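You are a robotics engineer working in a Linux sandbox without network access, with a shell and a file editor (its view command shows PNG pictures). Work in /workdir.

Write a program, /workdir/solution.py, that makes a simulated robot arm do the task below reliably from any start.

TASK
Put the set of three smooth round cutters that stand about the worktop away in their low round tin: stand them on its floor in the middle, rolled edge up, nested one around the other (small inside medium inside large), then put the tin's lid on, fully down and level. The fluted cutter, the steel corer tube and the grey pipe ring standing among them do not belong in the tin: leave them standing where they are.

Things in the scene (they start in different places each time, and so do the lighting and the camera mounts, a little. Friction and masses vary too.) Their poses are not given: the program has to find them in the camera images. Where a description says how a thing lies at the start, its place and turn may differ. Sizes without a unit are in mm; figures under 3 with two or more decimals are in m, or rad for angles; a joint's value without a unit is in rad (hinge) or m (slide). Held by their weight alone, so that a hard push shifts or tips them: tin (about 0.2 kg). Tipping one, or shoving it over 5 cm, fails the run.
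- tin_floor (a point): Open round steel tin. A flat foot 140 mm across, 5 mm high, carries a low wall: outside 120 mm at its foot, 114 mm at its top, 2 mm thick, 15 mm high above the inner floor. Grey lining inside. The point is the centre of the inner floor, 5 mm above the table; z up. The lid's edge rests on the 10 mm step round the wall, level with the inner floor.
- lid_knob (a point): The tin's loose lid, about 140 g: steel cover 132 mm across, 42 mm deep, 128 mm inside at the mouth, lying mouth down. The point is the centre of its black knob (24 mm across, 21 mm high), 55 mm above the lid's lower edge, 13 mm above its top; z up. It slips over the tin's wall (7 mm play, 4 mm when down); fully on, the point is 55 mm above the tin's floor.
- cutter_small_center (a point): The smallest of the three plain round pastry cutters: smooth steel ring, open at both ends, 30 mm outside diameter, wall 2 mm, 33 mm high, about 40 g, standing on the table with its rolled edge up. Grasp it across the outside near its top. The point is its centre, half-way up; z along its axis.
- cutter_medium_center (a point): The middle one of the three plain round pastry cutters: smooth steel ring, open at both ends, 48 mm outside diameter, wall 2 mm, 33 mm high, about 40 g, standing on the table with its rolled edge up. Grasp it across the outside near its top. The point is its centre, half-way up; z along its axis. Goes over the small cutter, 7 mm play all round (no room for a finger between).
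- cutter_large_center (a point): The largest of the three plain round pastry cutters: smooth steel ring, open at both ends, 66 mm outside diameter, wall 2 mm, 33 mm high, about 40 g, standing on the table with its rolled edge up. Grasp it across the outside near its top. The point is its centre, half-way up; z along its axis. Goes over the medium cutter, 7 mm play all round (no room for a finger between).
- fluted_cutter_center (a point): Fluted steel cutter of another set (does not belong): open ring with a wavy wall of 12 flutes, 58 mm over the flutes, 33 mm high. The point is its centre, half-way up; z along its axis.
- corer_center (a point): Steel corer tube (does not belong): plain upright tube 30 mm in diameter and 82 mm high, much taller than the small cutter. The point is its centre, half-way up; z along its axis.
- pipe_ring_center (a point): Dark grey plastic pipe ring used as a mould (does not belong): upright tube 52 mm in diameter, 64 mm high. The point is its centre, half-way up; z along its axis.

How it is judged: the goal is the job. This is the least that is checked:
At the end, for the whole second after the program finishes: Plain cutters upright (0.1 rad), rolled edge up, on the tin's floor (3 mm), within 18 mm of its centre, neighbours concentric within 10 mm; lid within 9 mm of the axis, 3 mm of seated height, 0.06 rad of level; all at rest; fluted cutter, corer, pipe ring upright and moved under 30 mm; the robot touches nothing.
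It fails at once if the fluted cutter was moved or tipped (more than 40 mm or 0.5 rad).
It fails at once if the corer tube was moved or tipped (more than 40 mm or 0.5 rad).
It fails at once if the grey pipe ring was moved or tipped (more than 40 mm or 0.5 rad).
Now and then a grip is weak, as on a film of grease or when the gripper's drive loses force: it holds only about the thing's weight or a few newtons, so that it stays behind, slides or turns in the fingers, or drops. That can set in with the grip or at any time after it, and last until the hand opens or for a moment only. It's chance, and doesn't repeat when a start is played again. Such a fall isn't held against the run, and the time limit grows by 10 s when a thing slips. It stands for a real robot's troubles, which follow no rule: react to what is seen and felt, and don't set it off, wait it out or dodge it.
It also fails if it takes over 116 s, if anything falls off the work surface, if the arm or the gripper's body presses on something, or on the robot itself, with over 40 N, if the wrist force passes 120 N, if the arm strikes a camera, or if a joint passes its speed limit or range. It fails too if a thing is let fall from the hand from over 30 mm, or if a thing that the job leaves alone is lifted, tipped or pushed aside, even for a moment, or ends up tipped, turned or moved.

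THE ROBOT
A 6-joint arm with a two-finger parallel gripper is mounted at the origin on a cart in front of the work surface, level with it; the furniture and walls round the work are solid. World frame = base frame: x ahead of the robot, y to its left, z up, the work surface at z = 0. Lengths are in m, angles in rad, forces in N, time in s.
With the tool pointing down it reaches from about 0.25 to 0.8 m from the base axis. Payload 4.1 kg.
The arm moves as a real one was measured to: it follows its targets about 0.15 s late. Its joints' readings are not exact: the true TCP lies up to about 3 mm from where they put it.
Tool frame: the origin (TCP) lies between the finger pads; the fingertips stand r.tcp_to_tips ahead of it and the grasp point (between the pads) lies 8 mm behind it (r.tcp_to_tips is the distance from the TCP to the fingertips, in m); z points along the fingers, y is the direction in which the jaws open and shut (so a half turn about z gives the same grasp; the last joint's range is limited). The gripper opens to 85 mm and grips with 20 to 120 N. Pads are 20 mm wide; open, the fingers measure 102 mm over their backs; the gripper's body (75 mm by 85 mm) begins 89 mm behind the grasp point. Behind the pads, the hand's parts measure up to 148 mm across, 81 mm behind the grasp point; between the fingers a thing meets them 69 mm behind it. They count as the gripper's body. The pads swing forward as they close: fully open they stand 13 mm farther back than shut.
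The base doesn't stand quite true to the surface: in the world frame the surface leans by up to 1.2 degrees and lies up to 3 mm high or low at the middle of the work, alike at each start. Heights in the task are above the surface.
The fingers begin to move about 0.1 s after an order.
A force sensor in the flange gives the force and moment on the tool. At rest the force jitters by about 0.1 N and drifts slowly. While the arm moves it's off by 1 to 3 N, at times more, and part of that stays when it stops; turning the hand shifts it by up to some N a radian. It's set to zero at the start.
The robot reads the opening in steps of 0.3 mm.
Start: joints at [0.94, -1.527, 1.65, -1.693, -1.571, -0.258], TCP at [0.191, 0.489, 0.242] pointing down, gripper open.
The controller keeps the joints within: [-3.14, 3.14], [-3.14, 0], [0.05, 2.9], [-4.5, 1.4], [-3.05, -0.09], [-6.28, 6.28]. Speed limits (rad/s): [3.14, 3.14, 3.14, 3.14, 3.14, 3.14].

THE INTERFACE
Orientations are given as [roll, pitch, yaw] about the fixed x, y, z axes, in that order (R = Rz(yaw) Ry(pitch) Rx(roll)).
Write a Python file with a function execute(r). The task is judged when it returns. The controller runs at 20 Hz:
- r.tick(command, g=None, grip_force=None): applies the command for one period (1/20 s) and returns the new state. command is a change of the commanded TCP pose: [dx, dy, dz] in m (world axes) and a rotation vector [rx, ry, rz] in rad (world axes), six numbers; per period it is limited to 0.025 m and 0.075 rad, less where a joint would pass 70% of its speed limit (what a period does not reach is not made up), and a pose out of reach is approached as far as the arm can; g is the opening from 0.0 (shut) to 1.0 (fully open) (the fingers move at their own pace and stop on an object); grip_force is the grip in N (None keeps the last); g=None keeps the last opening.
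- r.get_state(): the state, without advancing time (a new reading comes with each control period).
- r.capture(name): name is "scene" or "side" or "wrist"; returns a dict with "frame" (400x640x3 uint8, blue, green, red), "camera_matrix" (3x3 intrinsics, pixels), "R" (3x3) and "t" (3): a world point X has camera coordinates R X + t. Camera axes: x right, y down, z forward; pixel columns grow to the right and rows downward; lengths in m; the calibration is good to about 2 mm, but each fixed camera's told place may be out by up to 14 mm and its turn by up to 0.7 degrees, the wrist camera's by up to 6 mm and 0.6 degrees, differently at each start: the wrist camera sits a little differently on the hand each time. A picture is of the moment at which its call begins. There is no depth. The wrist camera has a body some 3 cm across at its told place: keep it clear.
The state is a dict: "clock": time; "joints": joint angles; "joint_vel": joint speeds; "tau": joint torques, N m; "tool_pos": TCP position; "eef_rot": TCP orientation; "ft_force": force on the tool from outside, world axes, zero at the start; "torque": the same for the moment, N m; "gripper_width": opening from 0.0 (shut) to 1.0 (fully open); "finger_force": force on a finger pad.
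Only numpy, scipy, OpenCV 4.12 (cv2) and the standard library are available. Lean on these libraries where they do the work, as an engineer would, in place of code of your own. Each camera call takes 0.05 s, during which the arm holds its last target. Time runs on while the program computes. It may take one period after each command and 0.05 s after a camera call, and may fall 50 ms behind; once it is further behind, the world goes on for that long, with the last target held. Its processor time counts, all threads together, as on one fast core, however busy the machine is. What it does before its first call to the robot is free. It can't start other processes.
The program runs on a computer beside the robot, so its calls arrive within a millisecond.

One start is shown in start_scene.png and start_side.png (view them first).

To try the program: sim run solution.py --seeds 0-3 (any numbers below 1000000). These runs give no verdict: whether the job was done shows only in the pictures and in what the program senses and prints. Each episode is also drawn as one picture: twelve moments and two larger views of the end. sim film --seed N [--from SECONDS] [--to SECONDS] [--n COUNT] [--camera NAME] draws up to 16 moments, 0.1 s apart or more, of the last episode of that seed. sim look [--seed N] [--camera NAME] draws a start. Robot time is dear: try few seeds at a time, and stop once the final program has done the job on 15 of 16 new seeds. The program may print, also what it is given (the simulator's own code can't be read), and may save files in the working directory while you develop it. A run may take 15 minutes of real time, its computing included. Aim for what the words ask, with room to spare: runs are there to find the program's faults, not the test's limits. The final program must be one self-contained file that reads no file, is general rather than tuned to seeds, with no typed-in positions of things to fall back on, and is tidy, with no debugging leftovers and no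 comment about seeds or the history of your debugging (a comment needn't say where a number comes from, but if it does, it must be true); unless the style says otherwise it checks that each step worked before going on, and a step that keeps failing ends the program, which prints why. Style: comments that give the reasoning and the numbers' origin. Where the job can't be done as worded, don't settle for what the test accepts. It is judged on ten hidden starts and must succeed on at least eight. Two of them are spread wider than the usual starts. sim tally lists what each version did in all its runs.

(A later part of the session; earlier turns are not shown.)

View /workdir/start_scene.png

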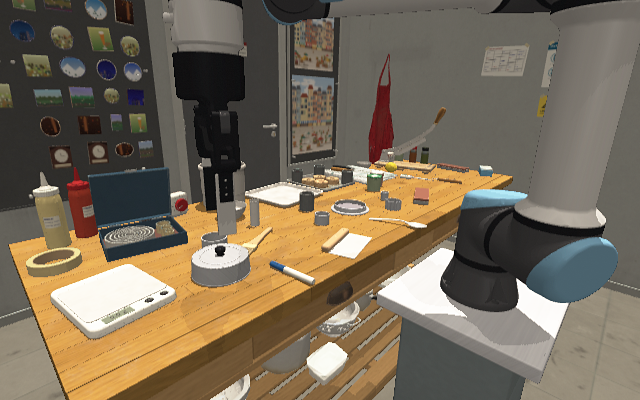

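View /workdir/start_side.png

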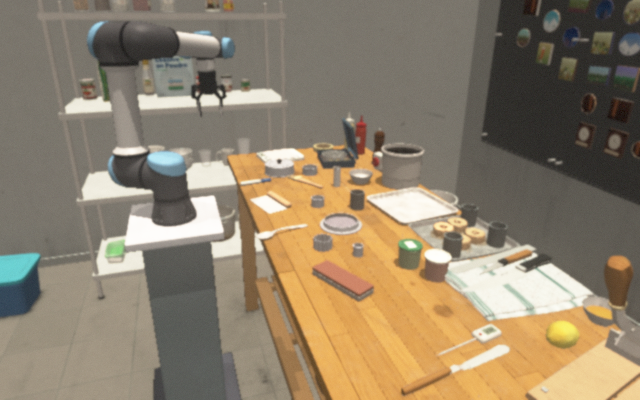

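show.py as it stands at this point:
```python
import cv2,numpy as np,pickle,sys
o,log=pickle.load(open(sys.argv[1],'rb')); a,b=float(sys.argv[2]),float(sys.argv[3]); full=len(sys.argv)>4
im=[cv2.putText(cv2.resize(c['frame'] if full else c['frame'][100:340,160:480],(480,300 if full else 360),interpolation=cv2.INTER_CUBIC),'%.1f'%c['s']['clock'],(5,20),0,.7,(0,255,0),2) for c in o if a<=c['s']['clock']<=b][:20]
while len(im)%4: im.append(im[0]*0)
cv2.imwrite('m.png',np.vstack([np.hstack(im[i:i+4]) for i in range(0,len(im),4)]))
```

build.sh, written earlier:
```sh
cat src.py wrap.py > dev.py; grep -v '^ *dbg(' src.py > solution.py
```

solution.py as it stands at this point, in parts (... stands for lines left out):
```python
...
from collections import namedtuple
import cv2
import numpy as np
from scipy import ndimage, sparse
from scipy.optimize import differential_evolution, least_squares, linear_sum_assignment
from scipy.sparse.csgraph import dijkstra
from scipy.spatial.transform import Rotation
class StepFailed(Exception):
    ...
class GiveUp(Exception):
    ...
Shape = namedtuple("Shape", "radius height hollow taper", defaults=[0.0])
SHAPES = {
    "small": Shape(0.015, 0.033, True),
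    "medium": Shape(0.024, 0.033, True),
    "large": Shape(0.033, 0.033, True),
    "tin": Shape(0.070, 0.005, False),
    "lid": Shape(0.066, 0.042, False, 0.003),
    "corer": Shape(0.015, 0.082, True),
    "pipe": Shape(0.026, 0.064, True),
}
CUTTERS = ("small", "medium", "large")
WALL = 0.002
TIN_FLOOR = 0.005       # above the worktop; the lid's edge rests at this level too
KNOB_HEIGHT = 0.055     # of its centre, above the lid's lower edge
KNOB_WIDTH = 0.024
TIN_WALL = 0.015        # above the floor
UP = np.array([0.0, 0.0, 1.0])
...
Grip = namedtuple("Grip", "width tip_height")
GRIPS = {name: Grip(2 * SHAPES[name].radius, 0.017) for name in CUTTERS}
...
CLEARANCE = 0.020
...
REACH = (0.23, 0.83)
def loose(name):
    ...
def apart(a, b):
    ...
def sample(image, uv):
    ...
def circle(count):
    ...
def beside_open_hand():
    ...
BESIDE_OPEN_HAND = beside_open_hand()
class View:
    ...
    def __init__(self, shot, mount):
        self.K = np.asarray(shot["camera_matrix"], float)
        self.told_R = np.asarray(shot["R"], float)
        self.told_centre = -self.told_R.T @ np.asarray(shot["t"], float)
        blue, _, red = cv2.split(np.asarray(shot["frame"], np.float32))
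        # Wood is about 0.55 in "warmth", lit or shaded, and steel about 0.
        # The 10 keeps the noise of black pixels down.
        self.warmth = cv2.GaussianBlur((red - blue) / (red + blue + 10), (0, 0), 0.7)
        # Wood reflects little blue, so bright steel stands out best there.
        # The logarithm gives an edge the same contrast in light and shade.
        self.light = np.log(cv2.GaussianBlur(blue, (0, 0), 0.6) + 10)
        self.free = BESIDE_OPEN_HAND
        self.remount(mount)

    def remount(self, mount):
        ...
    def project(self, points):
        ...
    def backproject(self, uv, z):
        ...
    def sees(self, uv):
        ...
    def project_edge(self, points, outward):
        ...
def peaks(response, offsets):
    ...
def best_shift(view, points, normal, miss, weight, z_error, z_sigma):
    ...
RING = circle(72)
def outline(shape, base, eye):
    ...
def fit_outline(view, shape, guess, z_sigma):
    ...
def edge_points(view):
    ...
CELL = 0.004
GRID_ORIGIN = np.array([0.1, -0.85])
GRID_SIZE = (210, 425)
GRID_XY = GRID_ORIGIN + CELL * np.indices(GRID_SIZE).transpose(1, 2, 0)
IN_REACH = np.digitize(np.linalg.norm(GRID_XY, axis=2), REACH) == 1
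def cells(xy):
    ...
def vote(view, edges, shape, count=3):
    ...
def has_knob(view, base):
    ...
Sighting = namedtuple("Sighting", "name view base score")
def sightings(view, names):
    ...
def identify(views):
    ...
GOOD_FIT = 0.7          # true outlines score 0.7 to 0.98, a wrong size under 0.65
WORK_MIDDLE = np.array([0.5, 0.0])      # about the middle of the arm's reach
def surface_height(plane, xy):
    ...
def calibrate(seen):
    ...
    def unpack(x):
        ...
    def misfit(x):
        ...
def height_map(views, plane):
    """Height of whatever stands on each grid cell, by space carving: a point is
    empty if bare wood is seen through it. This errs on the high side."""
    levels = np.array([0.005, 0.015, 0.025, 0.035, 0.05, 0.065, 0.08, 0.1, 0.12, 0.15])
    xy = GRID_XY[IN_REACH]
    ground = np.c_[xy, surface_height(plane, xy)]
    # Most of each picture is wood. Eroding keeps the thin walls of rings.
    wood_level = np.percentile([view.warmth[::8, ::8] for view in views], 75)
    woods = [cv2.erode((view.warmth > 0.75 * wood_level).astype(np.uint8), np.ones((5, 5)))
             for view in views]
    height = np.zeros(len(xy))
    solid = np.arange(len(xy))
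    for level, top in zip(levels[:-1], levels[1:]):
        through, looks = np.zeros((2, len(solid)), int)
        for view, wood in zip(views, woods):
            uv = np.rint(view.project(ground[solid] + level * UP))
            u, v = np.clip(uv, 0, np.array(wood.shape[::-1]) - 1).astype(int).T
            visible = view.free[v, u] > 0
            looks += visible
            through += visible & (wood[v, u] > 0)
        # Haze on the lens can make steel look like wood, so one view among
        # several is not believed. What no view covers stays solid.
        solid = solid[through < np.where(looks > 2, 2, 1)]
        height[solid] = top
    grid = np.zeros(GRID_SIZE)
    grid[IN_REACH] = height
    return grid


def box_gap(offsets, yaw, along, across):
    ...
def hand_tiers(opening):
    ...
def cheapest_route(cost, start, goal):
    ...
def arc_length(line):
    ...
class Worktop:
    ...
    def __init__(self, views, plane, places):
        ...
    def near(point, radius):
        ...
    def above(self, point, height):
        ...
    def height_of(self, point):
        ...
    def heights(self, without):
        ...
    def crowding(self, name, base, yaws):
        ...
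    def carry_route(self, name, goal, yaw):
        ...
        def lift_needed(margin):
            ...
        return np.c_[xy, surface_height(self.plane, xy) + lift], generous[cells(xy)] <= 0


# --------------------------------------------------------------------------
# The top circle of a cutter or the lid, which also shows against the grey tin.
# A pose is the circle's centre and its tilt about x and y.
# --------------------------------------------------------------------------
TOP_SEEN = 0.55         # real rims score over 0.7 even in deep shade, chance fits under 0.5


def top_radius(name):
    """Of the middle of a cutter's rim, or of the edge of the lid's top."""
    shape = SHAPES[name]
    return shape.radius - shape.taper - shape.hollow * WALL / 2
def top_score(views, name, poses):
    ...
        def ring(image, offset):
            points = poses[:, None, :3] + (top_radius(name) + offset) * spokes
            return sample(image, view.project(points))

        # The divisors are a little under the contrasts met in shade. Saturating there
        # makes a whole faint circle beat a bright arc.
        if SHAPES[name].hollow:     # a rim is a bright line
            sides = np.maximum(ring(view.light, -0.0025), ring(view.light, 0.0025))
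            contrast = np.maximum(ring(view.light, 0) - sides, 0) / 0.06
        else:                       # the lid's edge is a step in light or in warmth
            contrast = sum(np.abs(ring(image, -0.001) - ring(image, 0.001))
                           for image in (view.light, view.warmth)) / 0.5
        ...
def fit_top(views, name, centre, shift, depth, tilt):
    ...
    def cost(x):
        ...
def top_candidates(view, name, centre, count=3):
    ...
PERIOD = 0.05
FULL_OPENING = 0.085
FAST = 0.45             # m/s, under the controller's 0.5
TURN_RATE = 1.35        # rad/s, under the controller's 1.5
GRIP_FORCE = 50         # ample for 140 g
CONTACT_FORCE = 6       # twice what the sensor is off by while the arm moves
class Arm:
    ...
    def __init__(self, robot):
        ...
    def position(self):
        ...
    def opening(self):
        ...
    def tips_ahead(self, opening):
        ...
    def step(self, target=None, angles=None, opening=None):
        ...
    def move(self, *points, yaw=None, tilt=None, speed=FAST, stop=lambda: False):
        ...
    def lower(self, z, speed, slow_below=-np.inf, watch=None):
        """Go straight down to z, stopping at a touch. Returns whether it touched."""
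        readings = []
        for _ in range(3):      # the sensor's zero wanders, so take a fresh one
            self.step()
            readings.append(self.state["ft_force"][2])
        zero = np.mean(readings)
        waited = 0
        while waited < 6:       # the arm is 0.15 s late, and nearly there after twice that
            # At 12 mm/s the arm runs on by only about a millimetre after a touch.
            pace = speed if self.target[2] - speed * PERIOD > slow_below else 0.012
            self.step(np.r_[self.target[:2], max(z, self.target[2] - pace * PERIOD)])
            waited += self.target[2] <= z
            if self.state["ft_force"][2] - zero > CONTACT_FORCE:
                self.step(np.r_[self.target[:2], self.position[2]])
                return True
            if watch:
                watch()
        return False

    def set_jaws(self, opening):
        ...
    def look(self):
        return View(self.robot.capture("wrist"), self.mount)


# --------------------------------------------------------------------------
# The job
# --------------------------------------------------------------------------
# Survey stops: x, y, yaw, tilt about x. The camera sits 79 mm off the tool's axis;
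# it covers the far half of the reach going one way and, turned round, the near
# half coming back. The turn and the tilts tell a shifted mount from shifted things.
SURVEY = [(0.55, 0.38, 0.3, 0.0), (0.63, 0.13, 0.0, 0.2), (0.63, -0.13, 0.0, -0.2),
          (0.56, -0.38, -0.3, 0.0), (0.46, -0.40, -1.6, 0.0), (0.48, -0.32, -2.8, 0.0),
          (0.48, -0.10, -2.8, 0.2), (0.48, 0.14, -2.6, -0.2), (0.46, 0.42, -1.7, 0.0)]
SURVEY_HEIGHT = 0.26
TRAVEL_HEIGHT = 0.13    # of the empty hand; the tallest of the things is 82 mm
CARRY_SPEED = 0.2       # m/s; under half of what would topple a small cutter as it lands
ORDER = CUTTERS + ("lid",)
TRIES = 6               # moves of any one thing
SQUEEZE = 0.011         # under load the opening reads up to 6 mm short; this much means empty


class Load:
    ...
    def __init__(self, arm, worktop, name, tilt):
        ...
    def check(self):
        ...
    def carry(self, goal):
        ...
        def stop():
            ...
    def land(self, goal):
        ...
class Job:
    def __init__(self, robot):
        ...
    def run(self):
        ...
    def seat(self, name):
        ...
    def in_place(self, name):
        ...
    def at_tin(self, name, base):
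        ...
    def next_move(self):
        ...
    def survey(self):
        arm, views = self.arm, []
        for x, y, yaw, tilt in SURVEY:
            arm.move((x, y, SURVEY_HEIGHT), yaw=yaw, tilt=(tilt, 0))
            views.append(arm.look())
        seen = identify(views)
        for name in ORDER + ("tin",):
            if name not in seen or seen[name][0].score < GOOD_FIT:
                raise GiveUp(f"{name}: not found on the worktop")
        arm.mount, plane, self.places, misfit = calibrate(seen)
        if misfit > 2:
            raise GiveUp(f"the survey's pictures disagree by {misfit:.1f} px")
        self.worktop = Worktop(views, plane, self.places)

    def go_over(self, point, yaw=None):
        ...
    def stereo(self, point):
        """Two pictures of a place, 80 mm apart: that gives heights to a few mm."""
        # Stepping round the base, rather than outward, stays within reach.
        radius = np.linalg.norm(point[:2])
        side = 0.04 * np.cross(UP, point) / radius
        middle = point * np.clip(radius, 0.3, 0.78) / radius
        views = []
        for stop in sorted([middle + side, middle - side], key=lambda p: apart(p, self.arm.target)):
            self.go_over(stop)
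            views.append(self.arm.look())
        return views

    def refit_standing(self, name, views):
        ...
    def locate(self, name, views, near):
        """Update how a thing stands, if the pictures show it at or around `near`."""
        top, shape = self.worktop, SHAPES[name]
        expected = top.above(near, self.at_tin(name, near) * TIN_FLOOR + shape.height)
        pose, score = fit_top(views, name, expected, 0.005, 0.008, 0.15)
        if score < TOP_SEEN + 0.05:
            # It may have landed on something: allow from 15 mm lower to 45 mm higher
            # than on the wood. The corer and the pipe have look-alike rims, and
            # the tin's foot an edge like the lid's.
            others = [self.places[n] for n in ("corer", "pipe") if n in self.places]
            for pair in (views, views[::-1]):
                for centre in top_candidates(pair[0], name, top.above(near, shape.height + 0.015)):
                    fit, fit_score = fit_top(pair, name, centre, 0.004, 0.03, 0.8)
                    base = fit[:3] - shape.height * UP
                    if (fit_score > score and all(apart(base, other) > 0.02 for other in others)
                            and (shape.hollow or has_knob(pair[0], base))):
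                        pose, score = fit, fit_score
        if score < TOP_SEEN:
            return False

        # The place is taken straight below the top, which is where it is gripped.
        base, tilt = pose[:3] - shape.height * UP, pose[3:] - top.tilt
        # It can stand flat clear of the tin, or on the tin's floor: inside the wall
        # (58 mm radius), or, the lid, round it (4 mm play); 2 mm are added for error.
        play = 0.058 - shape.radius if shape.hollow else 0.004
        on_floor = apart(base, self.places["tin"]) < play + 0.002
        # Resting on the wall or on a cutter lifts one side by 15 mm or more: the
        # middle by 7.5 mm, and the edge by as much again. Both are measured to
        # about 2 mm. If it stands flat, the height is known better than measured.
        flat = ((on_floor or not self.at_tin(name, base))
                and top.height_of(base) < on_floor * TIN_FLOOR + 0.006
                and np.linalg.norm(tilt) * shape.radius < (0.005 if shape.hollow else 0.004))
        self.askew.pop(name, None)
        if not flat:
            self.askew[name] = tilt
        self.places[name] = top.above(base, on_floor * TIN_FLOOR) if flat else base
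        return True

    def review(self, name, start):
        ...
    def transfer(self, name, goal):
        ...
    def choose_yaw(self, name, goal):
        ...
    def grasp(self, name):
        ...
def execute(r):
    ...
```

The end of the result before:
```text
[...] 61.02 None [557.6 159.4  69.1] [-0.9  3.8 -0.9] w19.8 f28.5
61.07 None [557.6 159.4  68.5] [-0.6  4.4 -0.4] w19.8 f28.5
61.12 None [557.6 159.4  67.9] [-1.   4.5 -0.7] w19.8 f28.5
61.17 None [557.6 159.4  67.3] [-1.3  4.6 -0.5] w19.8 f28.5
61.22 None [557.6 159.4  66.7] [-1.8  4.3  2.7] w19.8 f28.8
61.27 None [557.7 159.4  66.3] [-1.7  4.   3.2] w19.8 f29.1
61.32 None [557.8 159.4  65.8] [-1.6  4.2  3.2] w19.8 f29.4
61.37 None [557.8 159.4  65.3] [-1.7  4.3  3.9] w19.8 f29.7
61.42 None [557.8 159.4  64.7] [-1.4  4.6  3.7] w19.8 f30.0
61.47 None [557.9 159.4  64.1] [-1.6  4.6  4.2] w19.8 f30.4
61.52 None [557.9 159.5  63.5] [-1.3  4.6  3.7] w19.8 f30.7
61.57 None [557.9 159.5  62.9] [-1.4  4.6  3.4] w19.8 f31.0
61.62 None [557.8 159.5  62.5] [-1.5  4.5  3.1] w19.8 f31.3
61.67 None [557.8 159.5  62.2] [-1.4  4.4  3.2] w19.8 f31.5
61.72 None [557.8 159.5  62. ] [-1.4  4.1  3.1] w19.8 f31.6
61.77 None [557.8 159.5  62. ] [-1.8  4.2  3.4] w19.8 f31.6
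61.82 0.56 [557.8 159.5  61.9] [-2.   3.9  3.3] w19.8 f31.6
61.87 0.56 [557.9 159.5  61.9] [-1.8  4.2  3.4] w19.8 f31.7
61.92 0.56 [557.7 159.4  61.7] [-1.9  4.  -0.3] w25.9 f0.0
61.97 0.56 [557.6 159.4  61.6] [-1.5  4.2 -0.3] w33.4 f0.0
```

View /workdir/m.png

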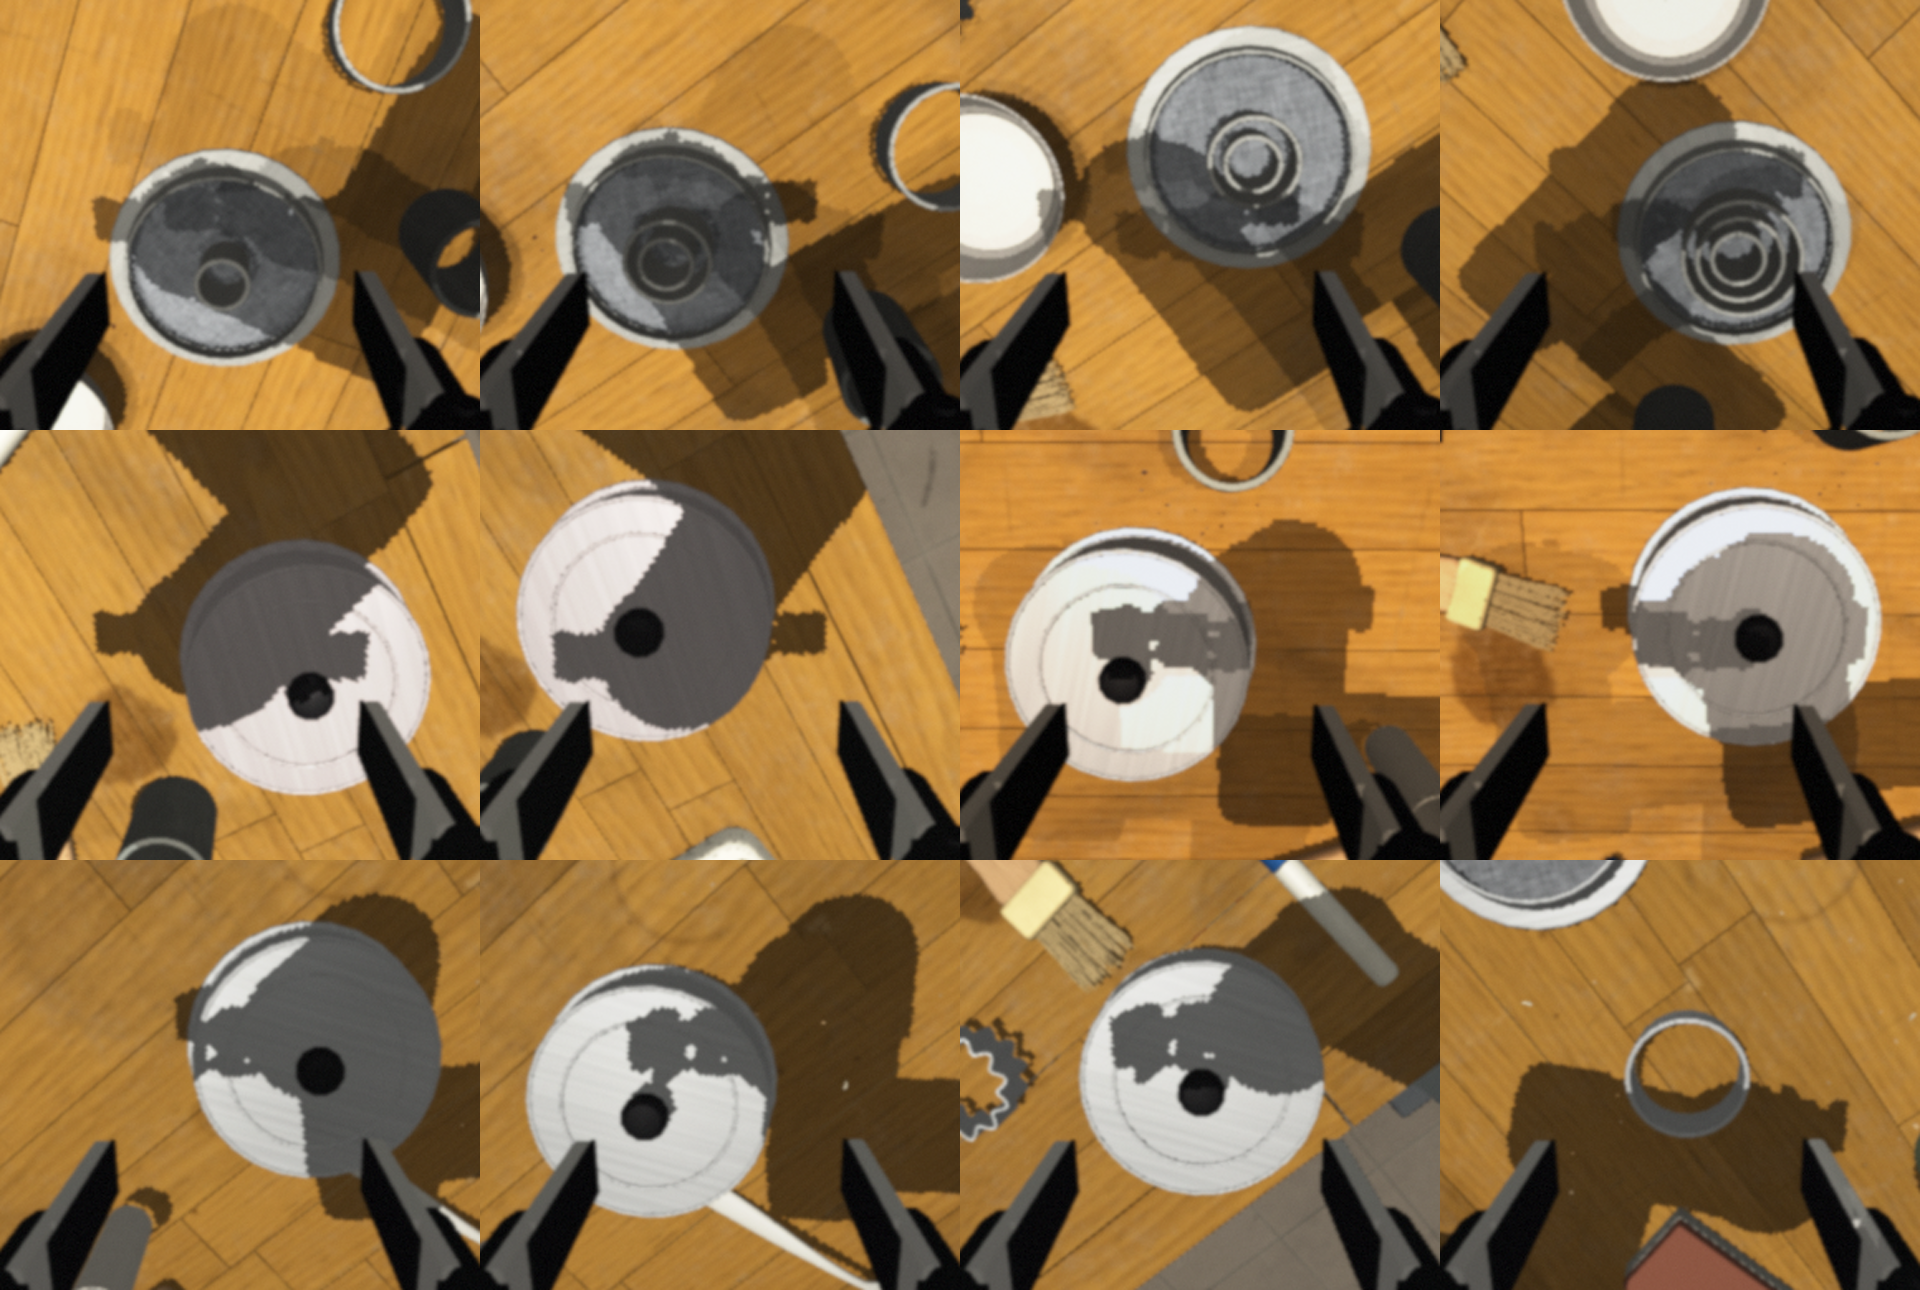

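```bash
cd /workdir; cat > ed.py <<'E'
s=open('src.py').read()
def rep(a,b):
    global s
    assert s.count(a)==1,(s.count(a),a); s=s.replace(a,b)
def between(a,b,new):
    global s
    i=s.index(a);j=s.index(b,i); s=s[:i]+new+s[j:]
def save(): open('src.py','w').write(s)
E
python3 - <<'E'
from ed import *
between("        # Wood reflects little blue","        self.free = ",'''        # Wood lacks blue and the tin's lining red, so steel stands out best in the
        # lesser of the two (1.2 allows for warm lamps). The logarithm gives an
        # edge the same contrast in light and shade.
        self.light = np.log(cv2.GaussianBlur(np.minimum(red, 1.2 * blue), (0, 0), 0.6) + 10)
''')
rep("view.warmth)) / 0.5","view.warmth)) / 0.3")
between("        # Stepping round the base","        views = []\n        for stop",'''        # Drawing the hand back by 25 mm keeps the fingers out of the lid's outline.
        # Stepping round the base, rather than outward, stays within reach.
        yaw = self.arm.angles[2]
        middle = point - 0.025 * np.array([np.cos(yaw), np.sin(yaw), 0])
        radius = np.linalg.norm(middle[:2])
        side = 0.04 * np.cross(UP, middle) / radius
        middle *= np.clip(radius, 0.3, 0.78) / radius
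''')
between("        pose, score = fit_top(views, name, expected","        # The place is taken straight",'''        # The corer and the pipe have look-alike rims, and the tin's foot an edge
        # like the lid's.
        others = [self.places[n] for n in ("corer", "pipe") if n in self.places]

        def merit(pose, score):
            base = pose[:3] - shape.height * UP
            return score * (all(apart(base, other) > 0.02 for other in others)
                            and (shape.hollow or any(has_knob(view, base) for view in views)))

        # A chance fit at the one expected place scores some 0.15 less than the
        # best chance fit of a wide search, so this one gets that much start.
        pose, score = fit_top(views, name, expected, 0.005, 0.010, 0.15)
        best = merit(pose, score) + 0.15
        if best < TOP_SEEN + 0.2:
            # It may have landed on something: allow from 15 mm lower to 45 mm
            # higher than on the wood, and a tilt of up to 45 degrees.
            for pair in (views, views[::-1]):
                for centre in top_candidates(pair[0], name, top.above(near, shape.height + 0.015)):
                    fit = fit_top(pair, name, centre, 0.004, 0.03, 0.8)
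                    dbg('     cand', fit[0]*1000, fit[1], merit(*fit))
                    if merit(*fit) > best:
                        pose, best = fit[0], merit(*fit)
        dbg('  ', name, 'top', (pose[:3]-expected)*1000, pose[3:]-top.tilt, best)
        if best < TOP_SEEN:
            return False

''')
between("        self.askew.pop(name, None)","        return True\n\n    def review",'''        if flat:
            sight = pose[:3] - np.mean([view.centre for view in views], axis=0)
            base += sight / sight[2] * (on_floor * TIN_FLOOR - top.height_of(base))
            self.askew.pop(name, None)
        else:
            self.askew[name] = tilt
        self.places[name] = base
''')
between("        for x, y, yaw, tilt in SURVEY:","        arm.mount, plane",'''        for stops in (SURVEY, WIDER_SURVEY):
            for x, y, yaw, tilt in stops:
                arm.move((x, y, SURVEY_HEIGHT), yaw=yaw, tilt=(tilt, 0))
                views.append(arm.look())
            seen = identify(views)
            missing = [name for name in ORDER + ("tin",)
                       if name not in seen or seen[name][0].score < GOOD_FIT]
            if not missing:
                break
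        else:
            raise GiveUp(f"not found on the worktop: {', '.join(missing)}")
''')
rep("SURVEY_HEIGHT = 0.26\n",'''# If something is missing: between those stops, and out to both ends of the reach.
WIDER_SURVEY = [(0.40, 0.58, -0.5, 0.0), (0.36, 0.28, -0.5, 0.0), (0.67, 0.0, 0.0, 0.0),
                (0.36, -0.24, -1.0, 0.0), (0.38, -0.56, -1.0, 0.0)]
SURVEY_HEIGHT = 0.26    # from here a 2 mm wall is still more than a pixel wide
''')
save()
E
sh build.sh
cat > t6.py <<'E'
import pickle
exec(open('solution.py').read())
o,_=pickle.load(open('data/r_217182986.pkl','rb'))
V=[View(c,np.zeros(6)) for c in o[:9]]
m,pl,B,_=calibrate(identify(V))
P=np.dstack([GRID_XY,np.full(GRID_SIZE,.02)])
n=sum(sample(cv2.erode(v.free,np.ones((31,31))),v.project(P))>.5 for v in V)*IN_REACH
a=cv2.applyColorMap(np.uint8(np.minimum(n,5)*50),cv2.COLORMAP_JET)
st=np.array([np.where(sample(v.free,v.project(P-.02*UP))[...,None]>.5,sample(c['frame'],v.project(P-.02*UP)),np.nan) for v,c in zip(V,o)])
b=np.nan_to_num(np.nanmedian(st,0)).astype(np.uint8)
h=cv2.applyColorMap(np.uint8(Worktop(V,pl,B).heights(None)/.15*255),cv2.COLORMAP_JET)
cv2.imwrite('m.png',cv2.resize(np.vstack([x[::-1,::-1] for x in (a,b,h)]),None,fx=2.5,fy=2.5))
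E
python3 t6.py 2>/dev/null
cat > inj.py <<'E'

# forced drops, for testing recovery only
_plan=dict(PLAN); _open=[0]
_chk=Load.check
def _check(self):
    d=apart(self.arm.position,self.worktop.places['tin'])
    if self.name in _plan and d<_plan[self.name]:
        del _plan[self.name]; _open[:]=[5,(GRIPS[self.name].width+.003)/.085]; dbg('INJECT',self.name,d*1000,self.worktop.height_of(self.worktop.places[self.name])*1000)
    _chk(self); self.weak=False
Load.check=_check
_tick=Rec.tick
def _t(s,c,g=None,f=None):
    if _open[0]>0:
        _open[0]-=1
        if g is None: g=_open[1] if _open[0] else 0.0
    return _tick(s,c,g,f)
Rec.tick=_t
E
(cat dev.py; echo "PLAN=dict(small=.2,medium=.11,large=.075,lid=.09)"; cat inj.py) > dev2.py; sim run dev2.py --seeds 7
```

View /workdir/m.png

```text
seed 7: ran (61.92 s, 4.82 s of it while the program computed)
  peaks (forces smoothed over 0.04 s; joint_speed as a share of its limit): {'wrist_N': 12.63, 'joint_speed': 0.46}
  printed:
    12.5 survey [ 1.41 -0.32 -0.38 -5.06 -0.71 13.39] [  1.96 -12.94   7.56] 0.29 small(0.41 0.39 n4 0.95) medium(0.40 -0.36 n3 0.93) large(0.57 -0.07 n6 0.92) tin(0.61 0.09 n5 0.98) lid(0.54 -0.20 n5 0.97) corer(0.55 -0.37 n4 0.83) pipe(0.49 0.02 n5 0.96)
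    13.8 small outline [-0.09 -0.13 -0.04] 0.88
    15.9 small grip 26.18 49.96
    18.2 INJECT small 197.45 20.37
    small: it slipped out of the fingers
    21.7      cand [491.85 191.99  34.45 115.92 122.84] 1.0 1.0
    21.7      cand [ 406.57  290.13   45.29  222.44 -162.52] 0.3 0.3
    21.8      cand [ 460.38  130.21   65.51  -86.7  -129.05] 0.25 0.25
    21.9      cand [491.85 192.3   32.95 168.1  156.85] 1.0 1.0
    21.9      cand [549.25 275.05  46.68 118.23 224.9 ] 0.34 0.34
    22.0      cand [ 414.84  273.11   71.49   89.9  -470.59] 0.3 0.3
    22.0    small top [ 15.9  -18.41  -2.42] [0.11 0.11] 1.0
    24.8 small outline [ 0.34  1.22 -0.2 ] 0.76
    27.0 small grip 25.03 50.66
    30.6 small touch -1.02 False
    33.4    small top [ 0.76  0.55 -1.02] [-0.16 -0.06] 0.92
    33.4 tin outline [ 0.63  0.96 -1.06] 0.78 [ 0.38  0.51 -1.54] 0.72
    35.8 medium outline [ 0.32 -0.48 -0.26] 0.78
    38.0 medium grip 43.72 50.45
    41.5 INJECT medium 101.47 49.28
    medium: it slipped out of the fingers
    45.0      cand [ 553.15  -69.73   39.32 -101.23 -628.6 ] 0.5 0.5
    45.0      cand [ 566.71  -55.68   45.77 -765.75 -129.57] 0.44 0.44
    45.1      cand [ 578.09  -56.71   49.65 -773.66  444.53] 0.43 0.43
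    45.2      cand [493.68  22.76  68.27  13.73 147.94] 0.74 0.0
    45.3      cand [ 583.49  -63.33   54.94 -397.58  703.24] 0.5 0.5
    45.3      cand [ 554.02  -75.6    41.17  167.07 -609.66] 0.49 0.49
    45.3    medium top [-19.69 -81.43   0.21] [-0.11 -0.64] 0.5
    47.3      cand [572.76 -88.5   50.23 791.44 194.96] 0.49 0.49
    47.4      cand [ 555.59  -73.04   41.84  120.37 -552.52] 0.5 0.5
    47.4      cand [ 556.7   -96.17   68.51  671.07 -248.57] 0.42 0.42
    47.6      cand [ 555.36  -73.15   42.44   91.47 -546.23] 0.5 0.5
    47.6      cand [583.58 -74.17  32.59 349.09 609.02] 0.53 0.53
    47.7      cand [ 571.05  -85.38   22.18 -555.52 -104.76] 0.46 0.46
    47.7    medium top [ 97.93 100.45  -1.23] [0.34 0.6 ] 0.53
    49.7      cand [ 343.71 -267.53   52.79  -88.37 -296.69] 0.21 0.21
    49.7      cand [ 460.74 -262.91   43.45  113.42  246.44] 0.21 0.21
    49.8      cand [ 346.03 -264.23   49.45 -160.95  -37.18] 0.23 0.23
    50.0      cand [ 455.45 -287.71   69.83  -92.34  485.41] 0.23 0.23
    50.0      cand [ 461.03 -262.36   35.46 -181.71   46.7 ] 0.21 0.21
    50.1      cand [ 473.28 -293.49   52.94 -383.3   357.3 ] 0.19 0.19
    50.1    medium top [1.49 4.21 4.14] [0.06 0.12] 0.37
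    52.9      cand [ 803.9   -28.05   49.8  -100.63  433.41] 0.2 0.2
    52.9      cand [ 800.22  -33.53   49.39 -644.01  103.48] 0.17 0.17
    53.0      cand [ 809.1   -12.94   20.12 -283.33  205.04] 0.23 0.23
    53.1      cand [ 680.92   65.54   26.86 -172.02 -217.88] 0.25 0.25
    53.2      cand [ 765.22   -8.27   61.87 -539.55  580.8 ] 0.19 0.19
    53.2      cand [793.85  -7.61  61.15 -15.11 215.06] 0.24 0.24
    53.2    medium top [ 2.77 -1.48 -4.07] [-0.14 -0.06] 0.31
    55.3      cand [597.42  85.9   45.56 638.94 165.01] 0.36 0.36
    55.3      cand [600.95  79.04  38.86 335.95 625.47] 0.36 0.36
    55.4      cand [ 610.49   79.44   35.93  513.53 -545.25] 0.41 0.41
    55.6      cand [ 611.62   80.35   38.48 -728.86  685.53] 0.37 0.37
    55.6      cand [601.3   79.13  37.99 317.49 635.85] 0.36 0.36
    55.7      cand [ 600.4    92.59   34.47  502.49 -618.1 ] 0.37 0.37
    55.7    medium top [ 37.65 -72.26  -4.23] [ 0.51 -0.56] 0.41
    57.8      cand [491.16  18.05  74.74 527.89  54.14] 0.81 0.0
    57.8      cand [484.95  24.99  53.4  142.59 697.84] 0.58 0.0
    57.9      cand [528.49   1.06  52.83 470.86 414.91] 0.22 0.22
    58.0      cand [490.69  17.13  76.09 602.46   4.62] 0.82 0.0
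    58.1      cand [ 527.75  -42.51   64.17  440.73 -277.07] 0.17 0.17
    58.2      cand [ 455.43    2.74   45.44  548.47 -542.23] 0.19 0.19
    58.2    medium top [ 0.66  4.34 -8.38] [-0.15  0.05] 0.36
    60.2      cand [583.45 -82.11  51.29 479.99 714.05] 0.46 0.46
    60.3      cand [583.06 -85.05  53.35 656.35 675.19] 0.48 0.48
    60.3      cand [ 583.31  -67.55   42.57 -223.4   673.85] 0.45 0.45
    60.5      cand [582.98 -84.89  52.89 654.9  664.42] 0.49 0.49
    60.5      cand [ 580.1   -93.88   52.62 -422.93 -365.93] 0.35 0.35
    60.6      cand [ 575.27  -84.45   20.64 -570.58 -289.35] 0.43 0.43
    60.6    medium top [10.14 43.4  19.84] [0.65 0.65] 0.49
    Stopped: medium: not found standing anywhere near; it may have fallen over
    data/r_217854255.pkl
seed 7 drawn, picture: /workdir/pics/film_22_7.png
1 run
```

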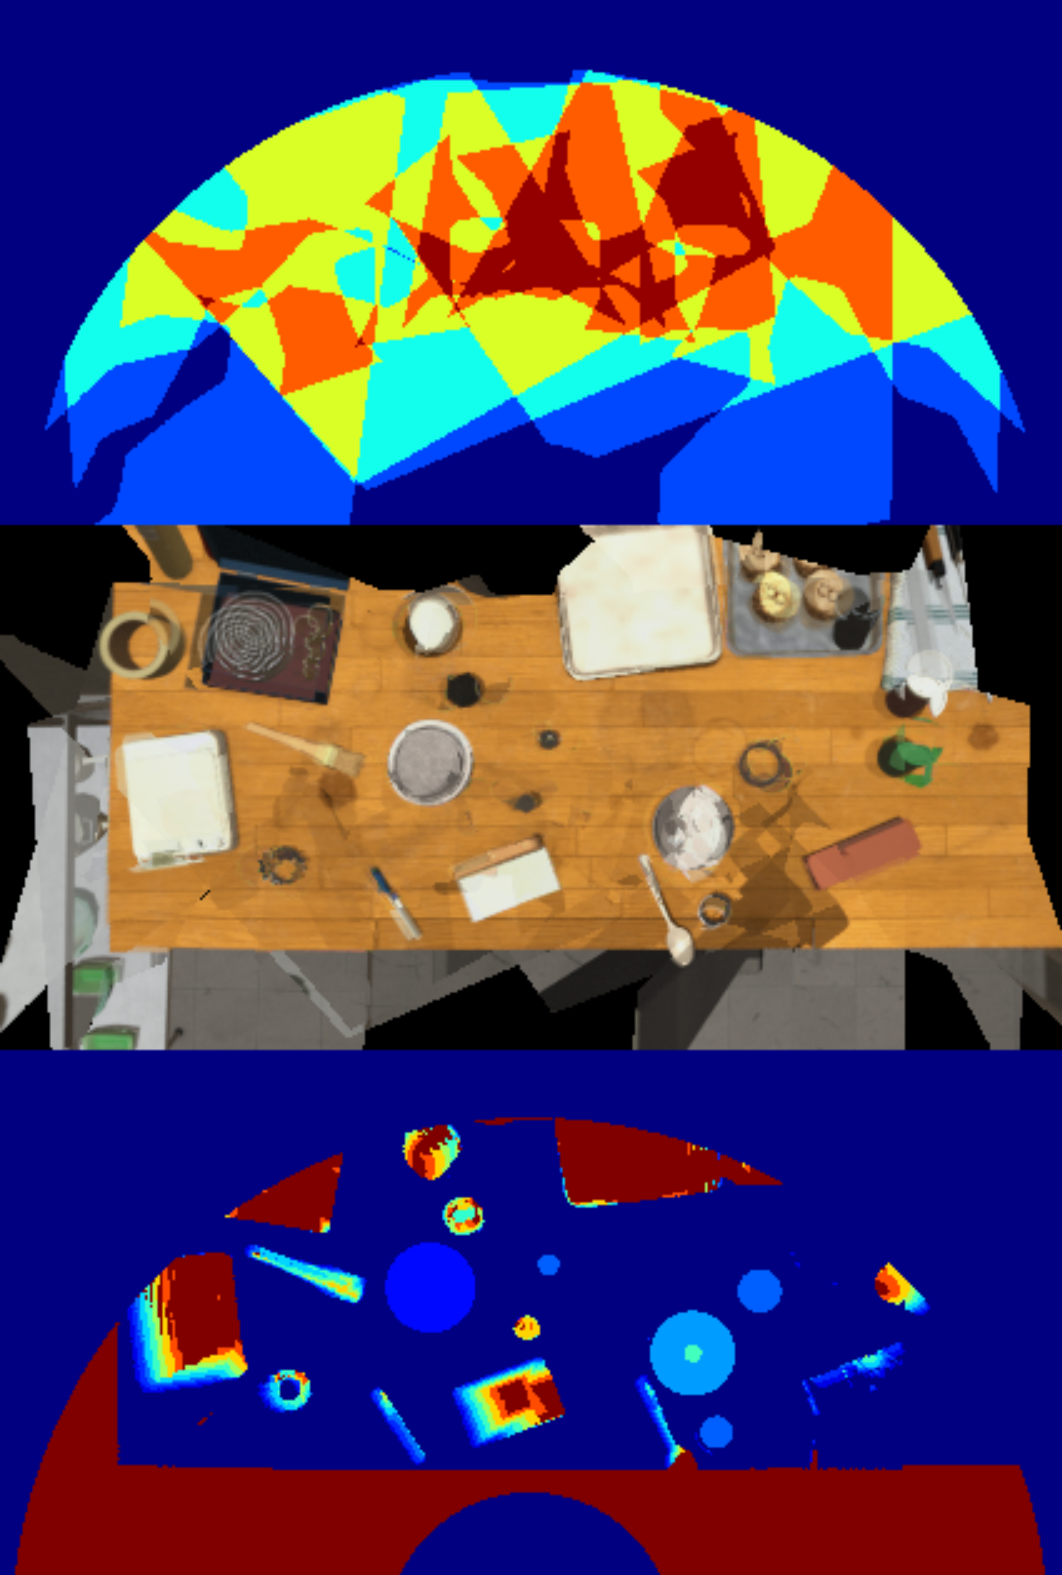

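```bash
cd /workdir; sim film --seed 7 --from 41.4 --to 42.9 --n 12 --camera wrist; python3 show.py data/r_217854255.pkl 43 48 full
```

View /workdir/m.png

```text
picture: /workdir/pics/part_0_7.png
```

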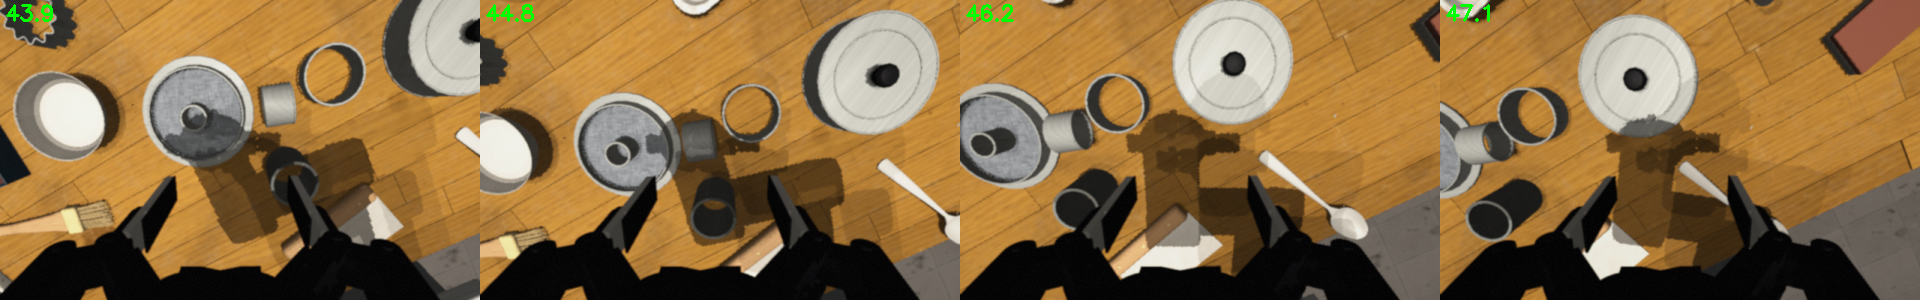

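```bash
cd /workdir; python3 - <<'E'
from ed import *
rep("blue, _, red =","blue, green, red =")
rep('''        # Wood lacks blue''','''        # Reddish things are warm too, but much less yellow than the wood.
        self.yellow = cv2.GaussianBlur((green - blue) / (green + blue + 10), (0, 0), 0.7)
        # Wood lacks blue''')
between("    # Most of each picture is wood.","    height = np.zeros(len(xy))",'''    # Most of each picture is wood, and shade takes off less than a quarter of its
    # colour. Eroding the wood keeps the thin walls of rings.
    colours = np.array([(view.warmth, view.yellow) for view in views])
    typical = np.percentile(colours[..., ::8, ::8], 75, axis=(0, 2, 3), keepdims=True)
    woods = [cv2.erode(np.uint8(wood), np.ones((5, 5)))
             for wood in (colours > 0.72 * typical).all(axis=1)]
''')
rep("arm, views = self.arm, []\n        for stops","arm, views = self.arm, [self.arm.look()]\n        for stops")
between("        # The corer and the pipe have look-alike","            base = pose[:3] - shape.height * UP\n            return",'''        # The other rings on the wood have look-alike rims, and the tin's foot has an
        # edge like the lid's.
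        others = [n for n, base in self.places.items()
                  if n != name and SHAPES[n].hollow and not self.at_tin(n, base)]

        def merit(pose, score):
''')
rep("all(apart(base, other) > 0.02 for other in others)","all(apart(base, self.places[n]) > SHAPES[n].radius for n in others)")
rep("TOP_SEEN = 0.55         # real rims score over 0.7 even in deep shade, chance fits under 0.5","TOP_SEEN = 0.58         # real rims mostly score over 0.7, chance fits up to about 0.5")
save()
E
sh build.sh
cat > t7.py <<'E'
import pickle,glob
exec(open('solution.py').read())
H=[]
for f in sorted(glob.glob('data/r_*'))[:10]:
  o,_=pickle.load(open(f,'rb'))
  V=[View(c,np.zeros(6)) for c in o[:9]]
  m,pl,B,_=calibrate(identify(V))
  H.append(cv2.resize(cv2.applyColorMap(np.uint8(np.sqrt(Worktop(V,pl,B).heights(None)/.15)*255),cv2.COLORMAP_JET)[::-1,::-1][20:175],None,fx=2,fy=2))
cv2.imwrite('m.png',np.vstack([np.hstack(H[i:i+2]) for i in range(0,10,2)]))
E
python3 t7.py
(cat dev.py; echo "PLAN=dict(small=.03,medium=.012,large=.04,lid=.045)"; cat inj.py) > dev2.py; sim run dev2.py --seeds 1 | grep -v -e cand -e "tin outline"
```

View /workdir/m.png

```text
seed 1: ran (58.29 s, 2.49 s of it while the program computed)
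  peaks (forces smoothed over 0.04 s; joint_speed as a share of its limit): {'wrist_N': 20.66, 'joint_speed': 0.52}
  printed:
    12.5 survey [ 3.21 -5.01 -1.14  3.3  -5.26 14.94] [ 1.48 -9.57  8.26] 0.37 small(0.62 -0.01 n6 0.93) medium(0.53 0.40 n5 0.95) large(0.45 -0.01 n5 0.94) tin(0.57 -0.22 n6 0.96) lid(0.47 0.26 n6 0.97) corer(0.58 -0.38 n3 0.86) pipe(0.44 -0.36 n4 0.86)
    15.4 small outline [ 1.48  0.77 -0.08] 0.89
    17.6 small grip 25.89 50.29
    19.6 INJECT small 24.21 39.93
    small: it slipped out of the fingers
    23.4    small top [  4.3  -24.62  -1.79] [-0.01  0.05] 0.97
    26.3 small grip 25.03 50.93
    29.1 small touch -0.17 False
    31.9    small top [ 1.52 -1.25 -0.01] [0.02 0.08] 1.0
    34.3 medium outline [ 0.02  1.54 -0.12] 0.85
    36.5 medium grip 43.72 51.64
    41.6 INJECT medium 5.84 57.6
    medium: it slipped out of the fingers
    45.0    medium top [-0.46 -2.25  0.42] [0.03 0.02] 0.95
    45.0    small top [ 1.41 -0.12 -1.  ] [-0.06 -0.02] 1.01
    47.4 large outline [ 0.59 -0.51 -0.06] 0.84
    49.5 large grip 61.56 50.32
    51.9 INJECT large 37.2 56.63
    large: it slipped out of the fingers
    56.0    large top [ 4.09 -7.39 11.29] [-0.45 -0.42] 0.71
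    56.4    small top [ 1.15 -1.02 -2.84] [-0.07  0.13] 0.61
    57.0    medium top [ 5.4  -8.13 -1.7 ] [-0.23  0.17] 0.57
    Stopped: medium: no longer seen standing in the tin
    data/r_218315371.pkl
seed 1 drawn, picture: /workdir/pics/film_23_1.png
1 run
```

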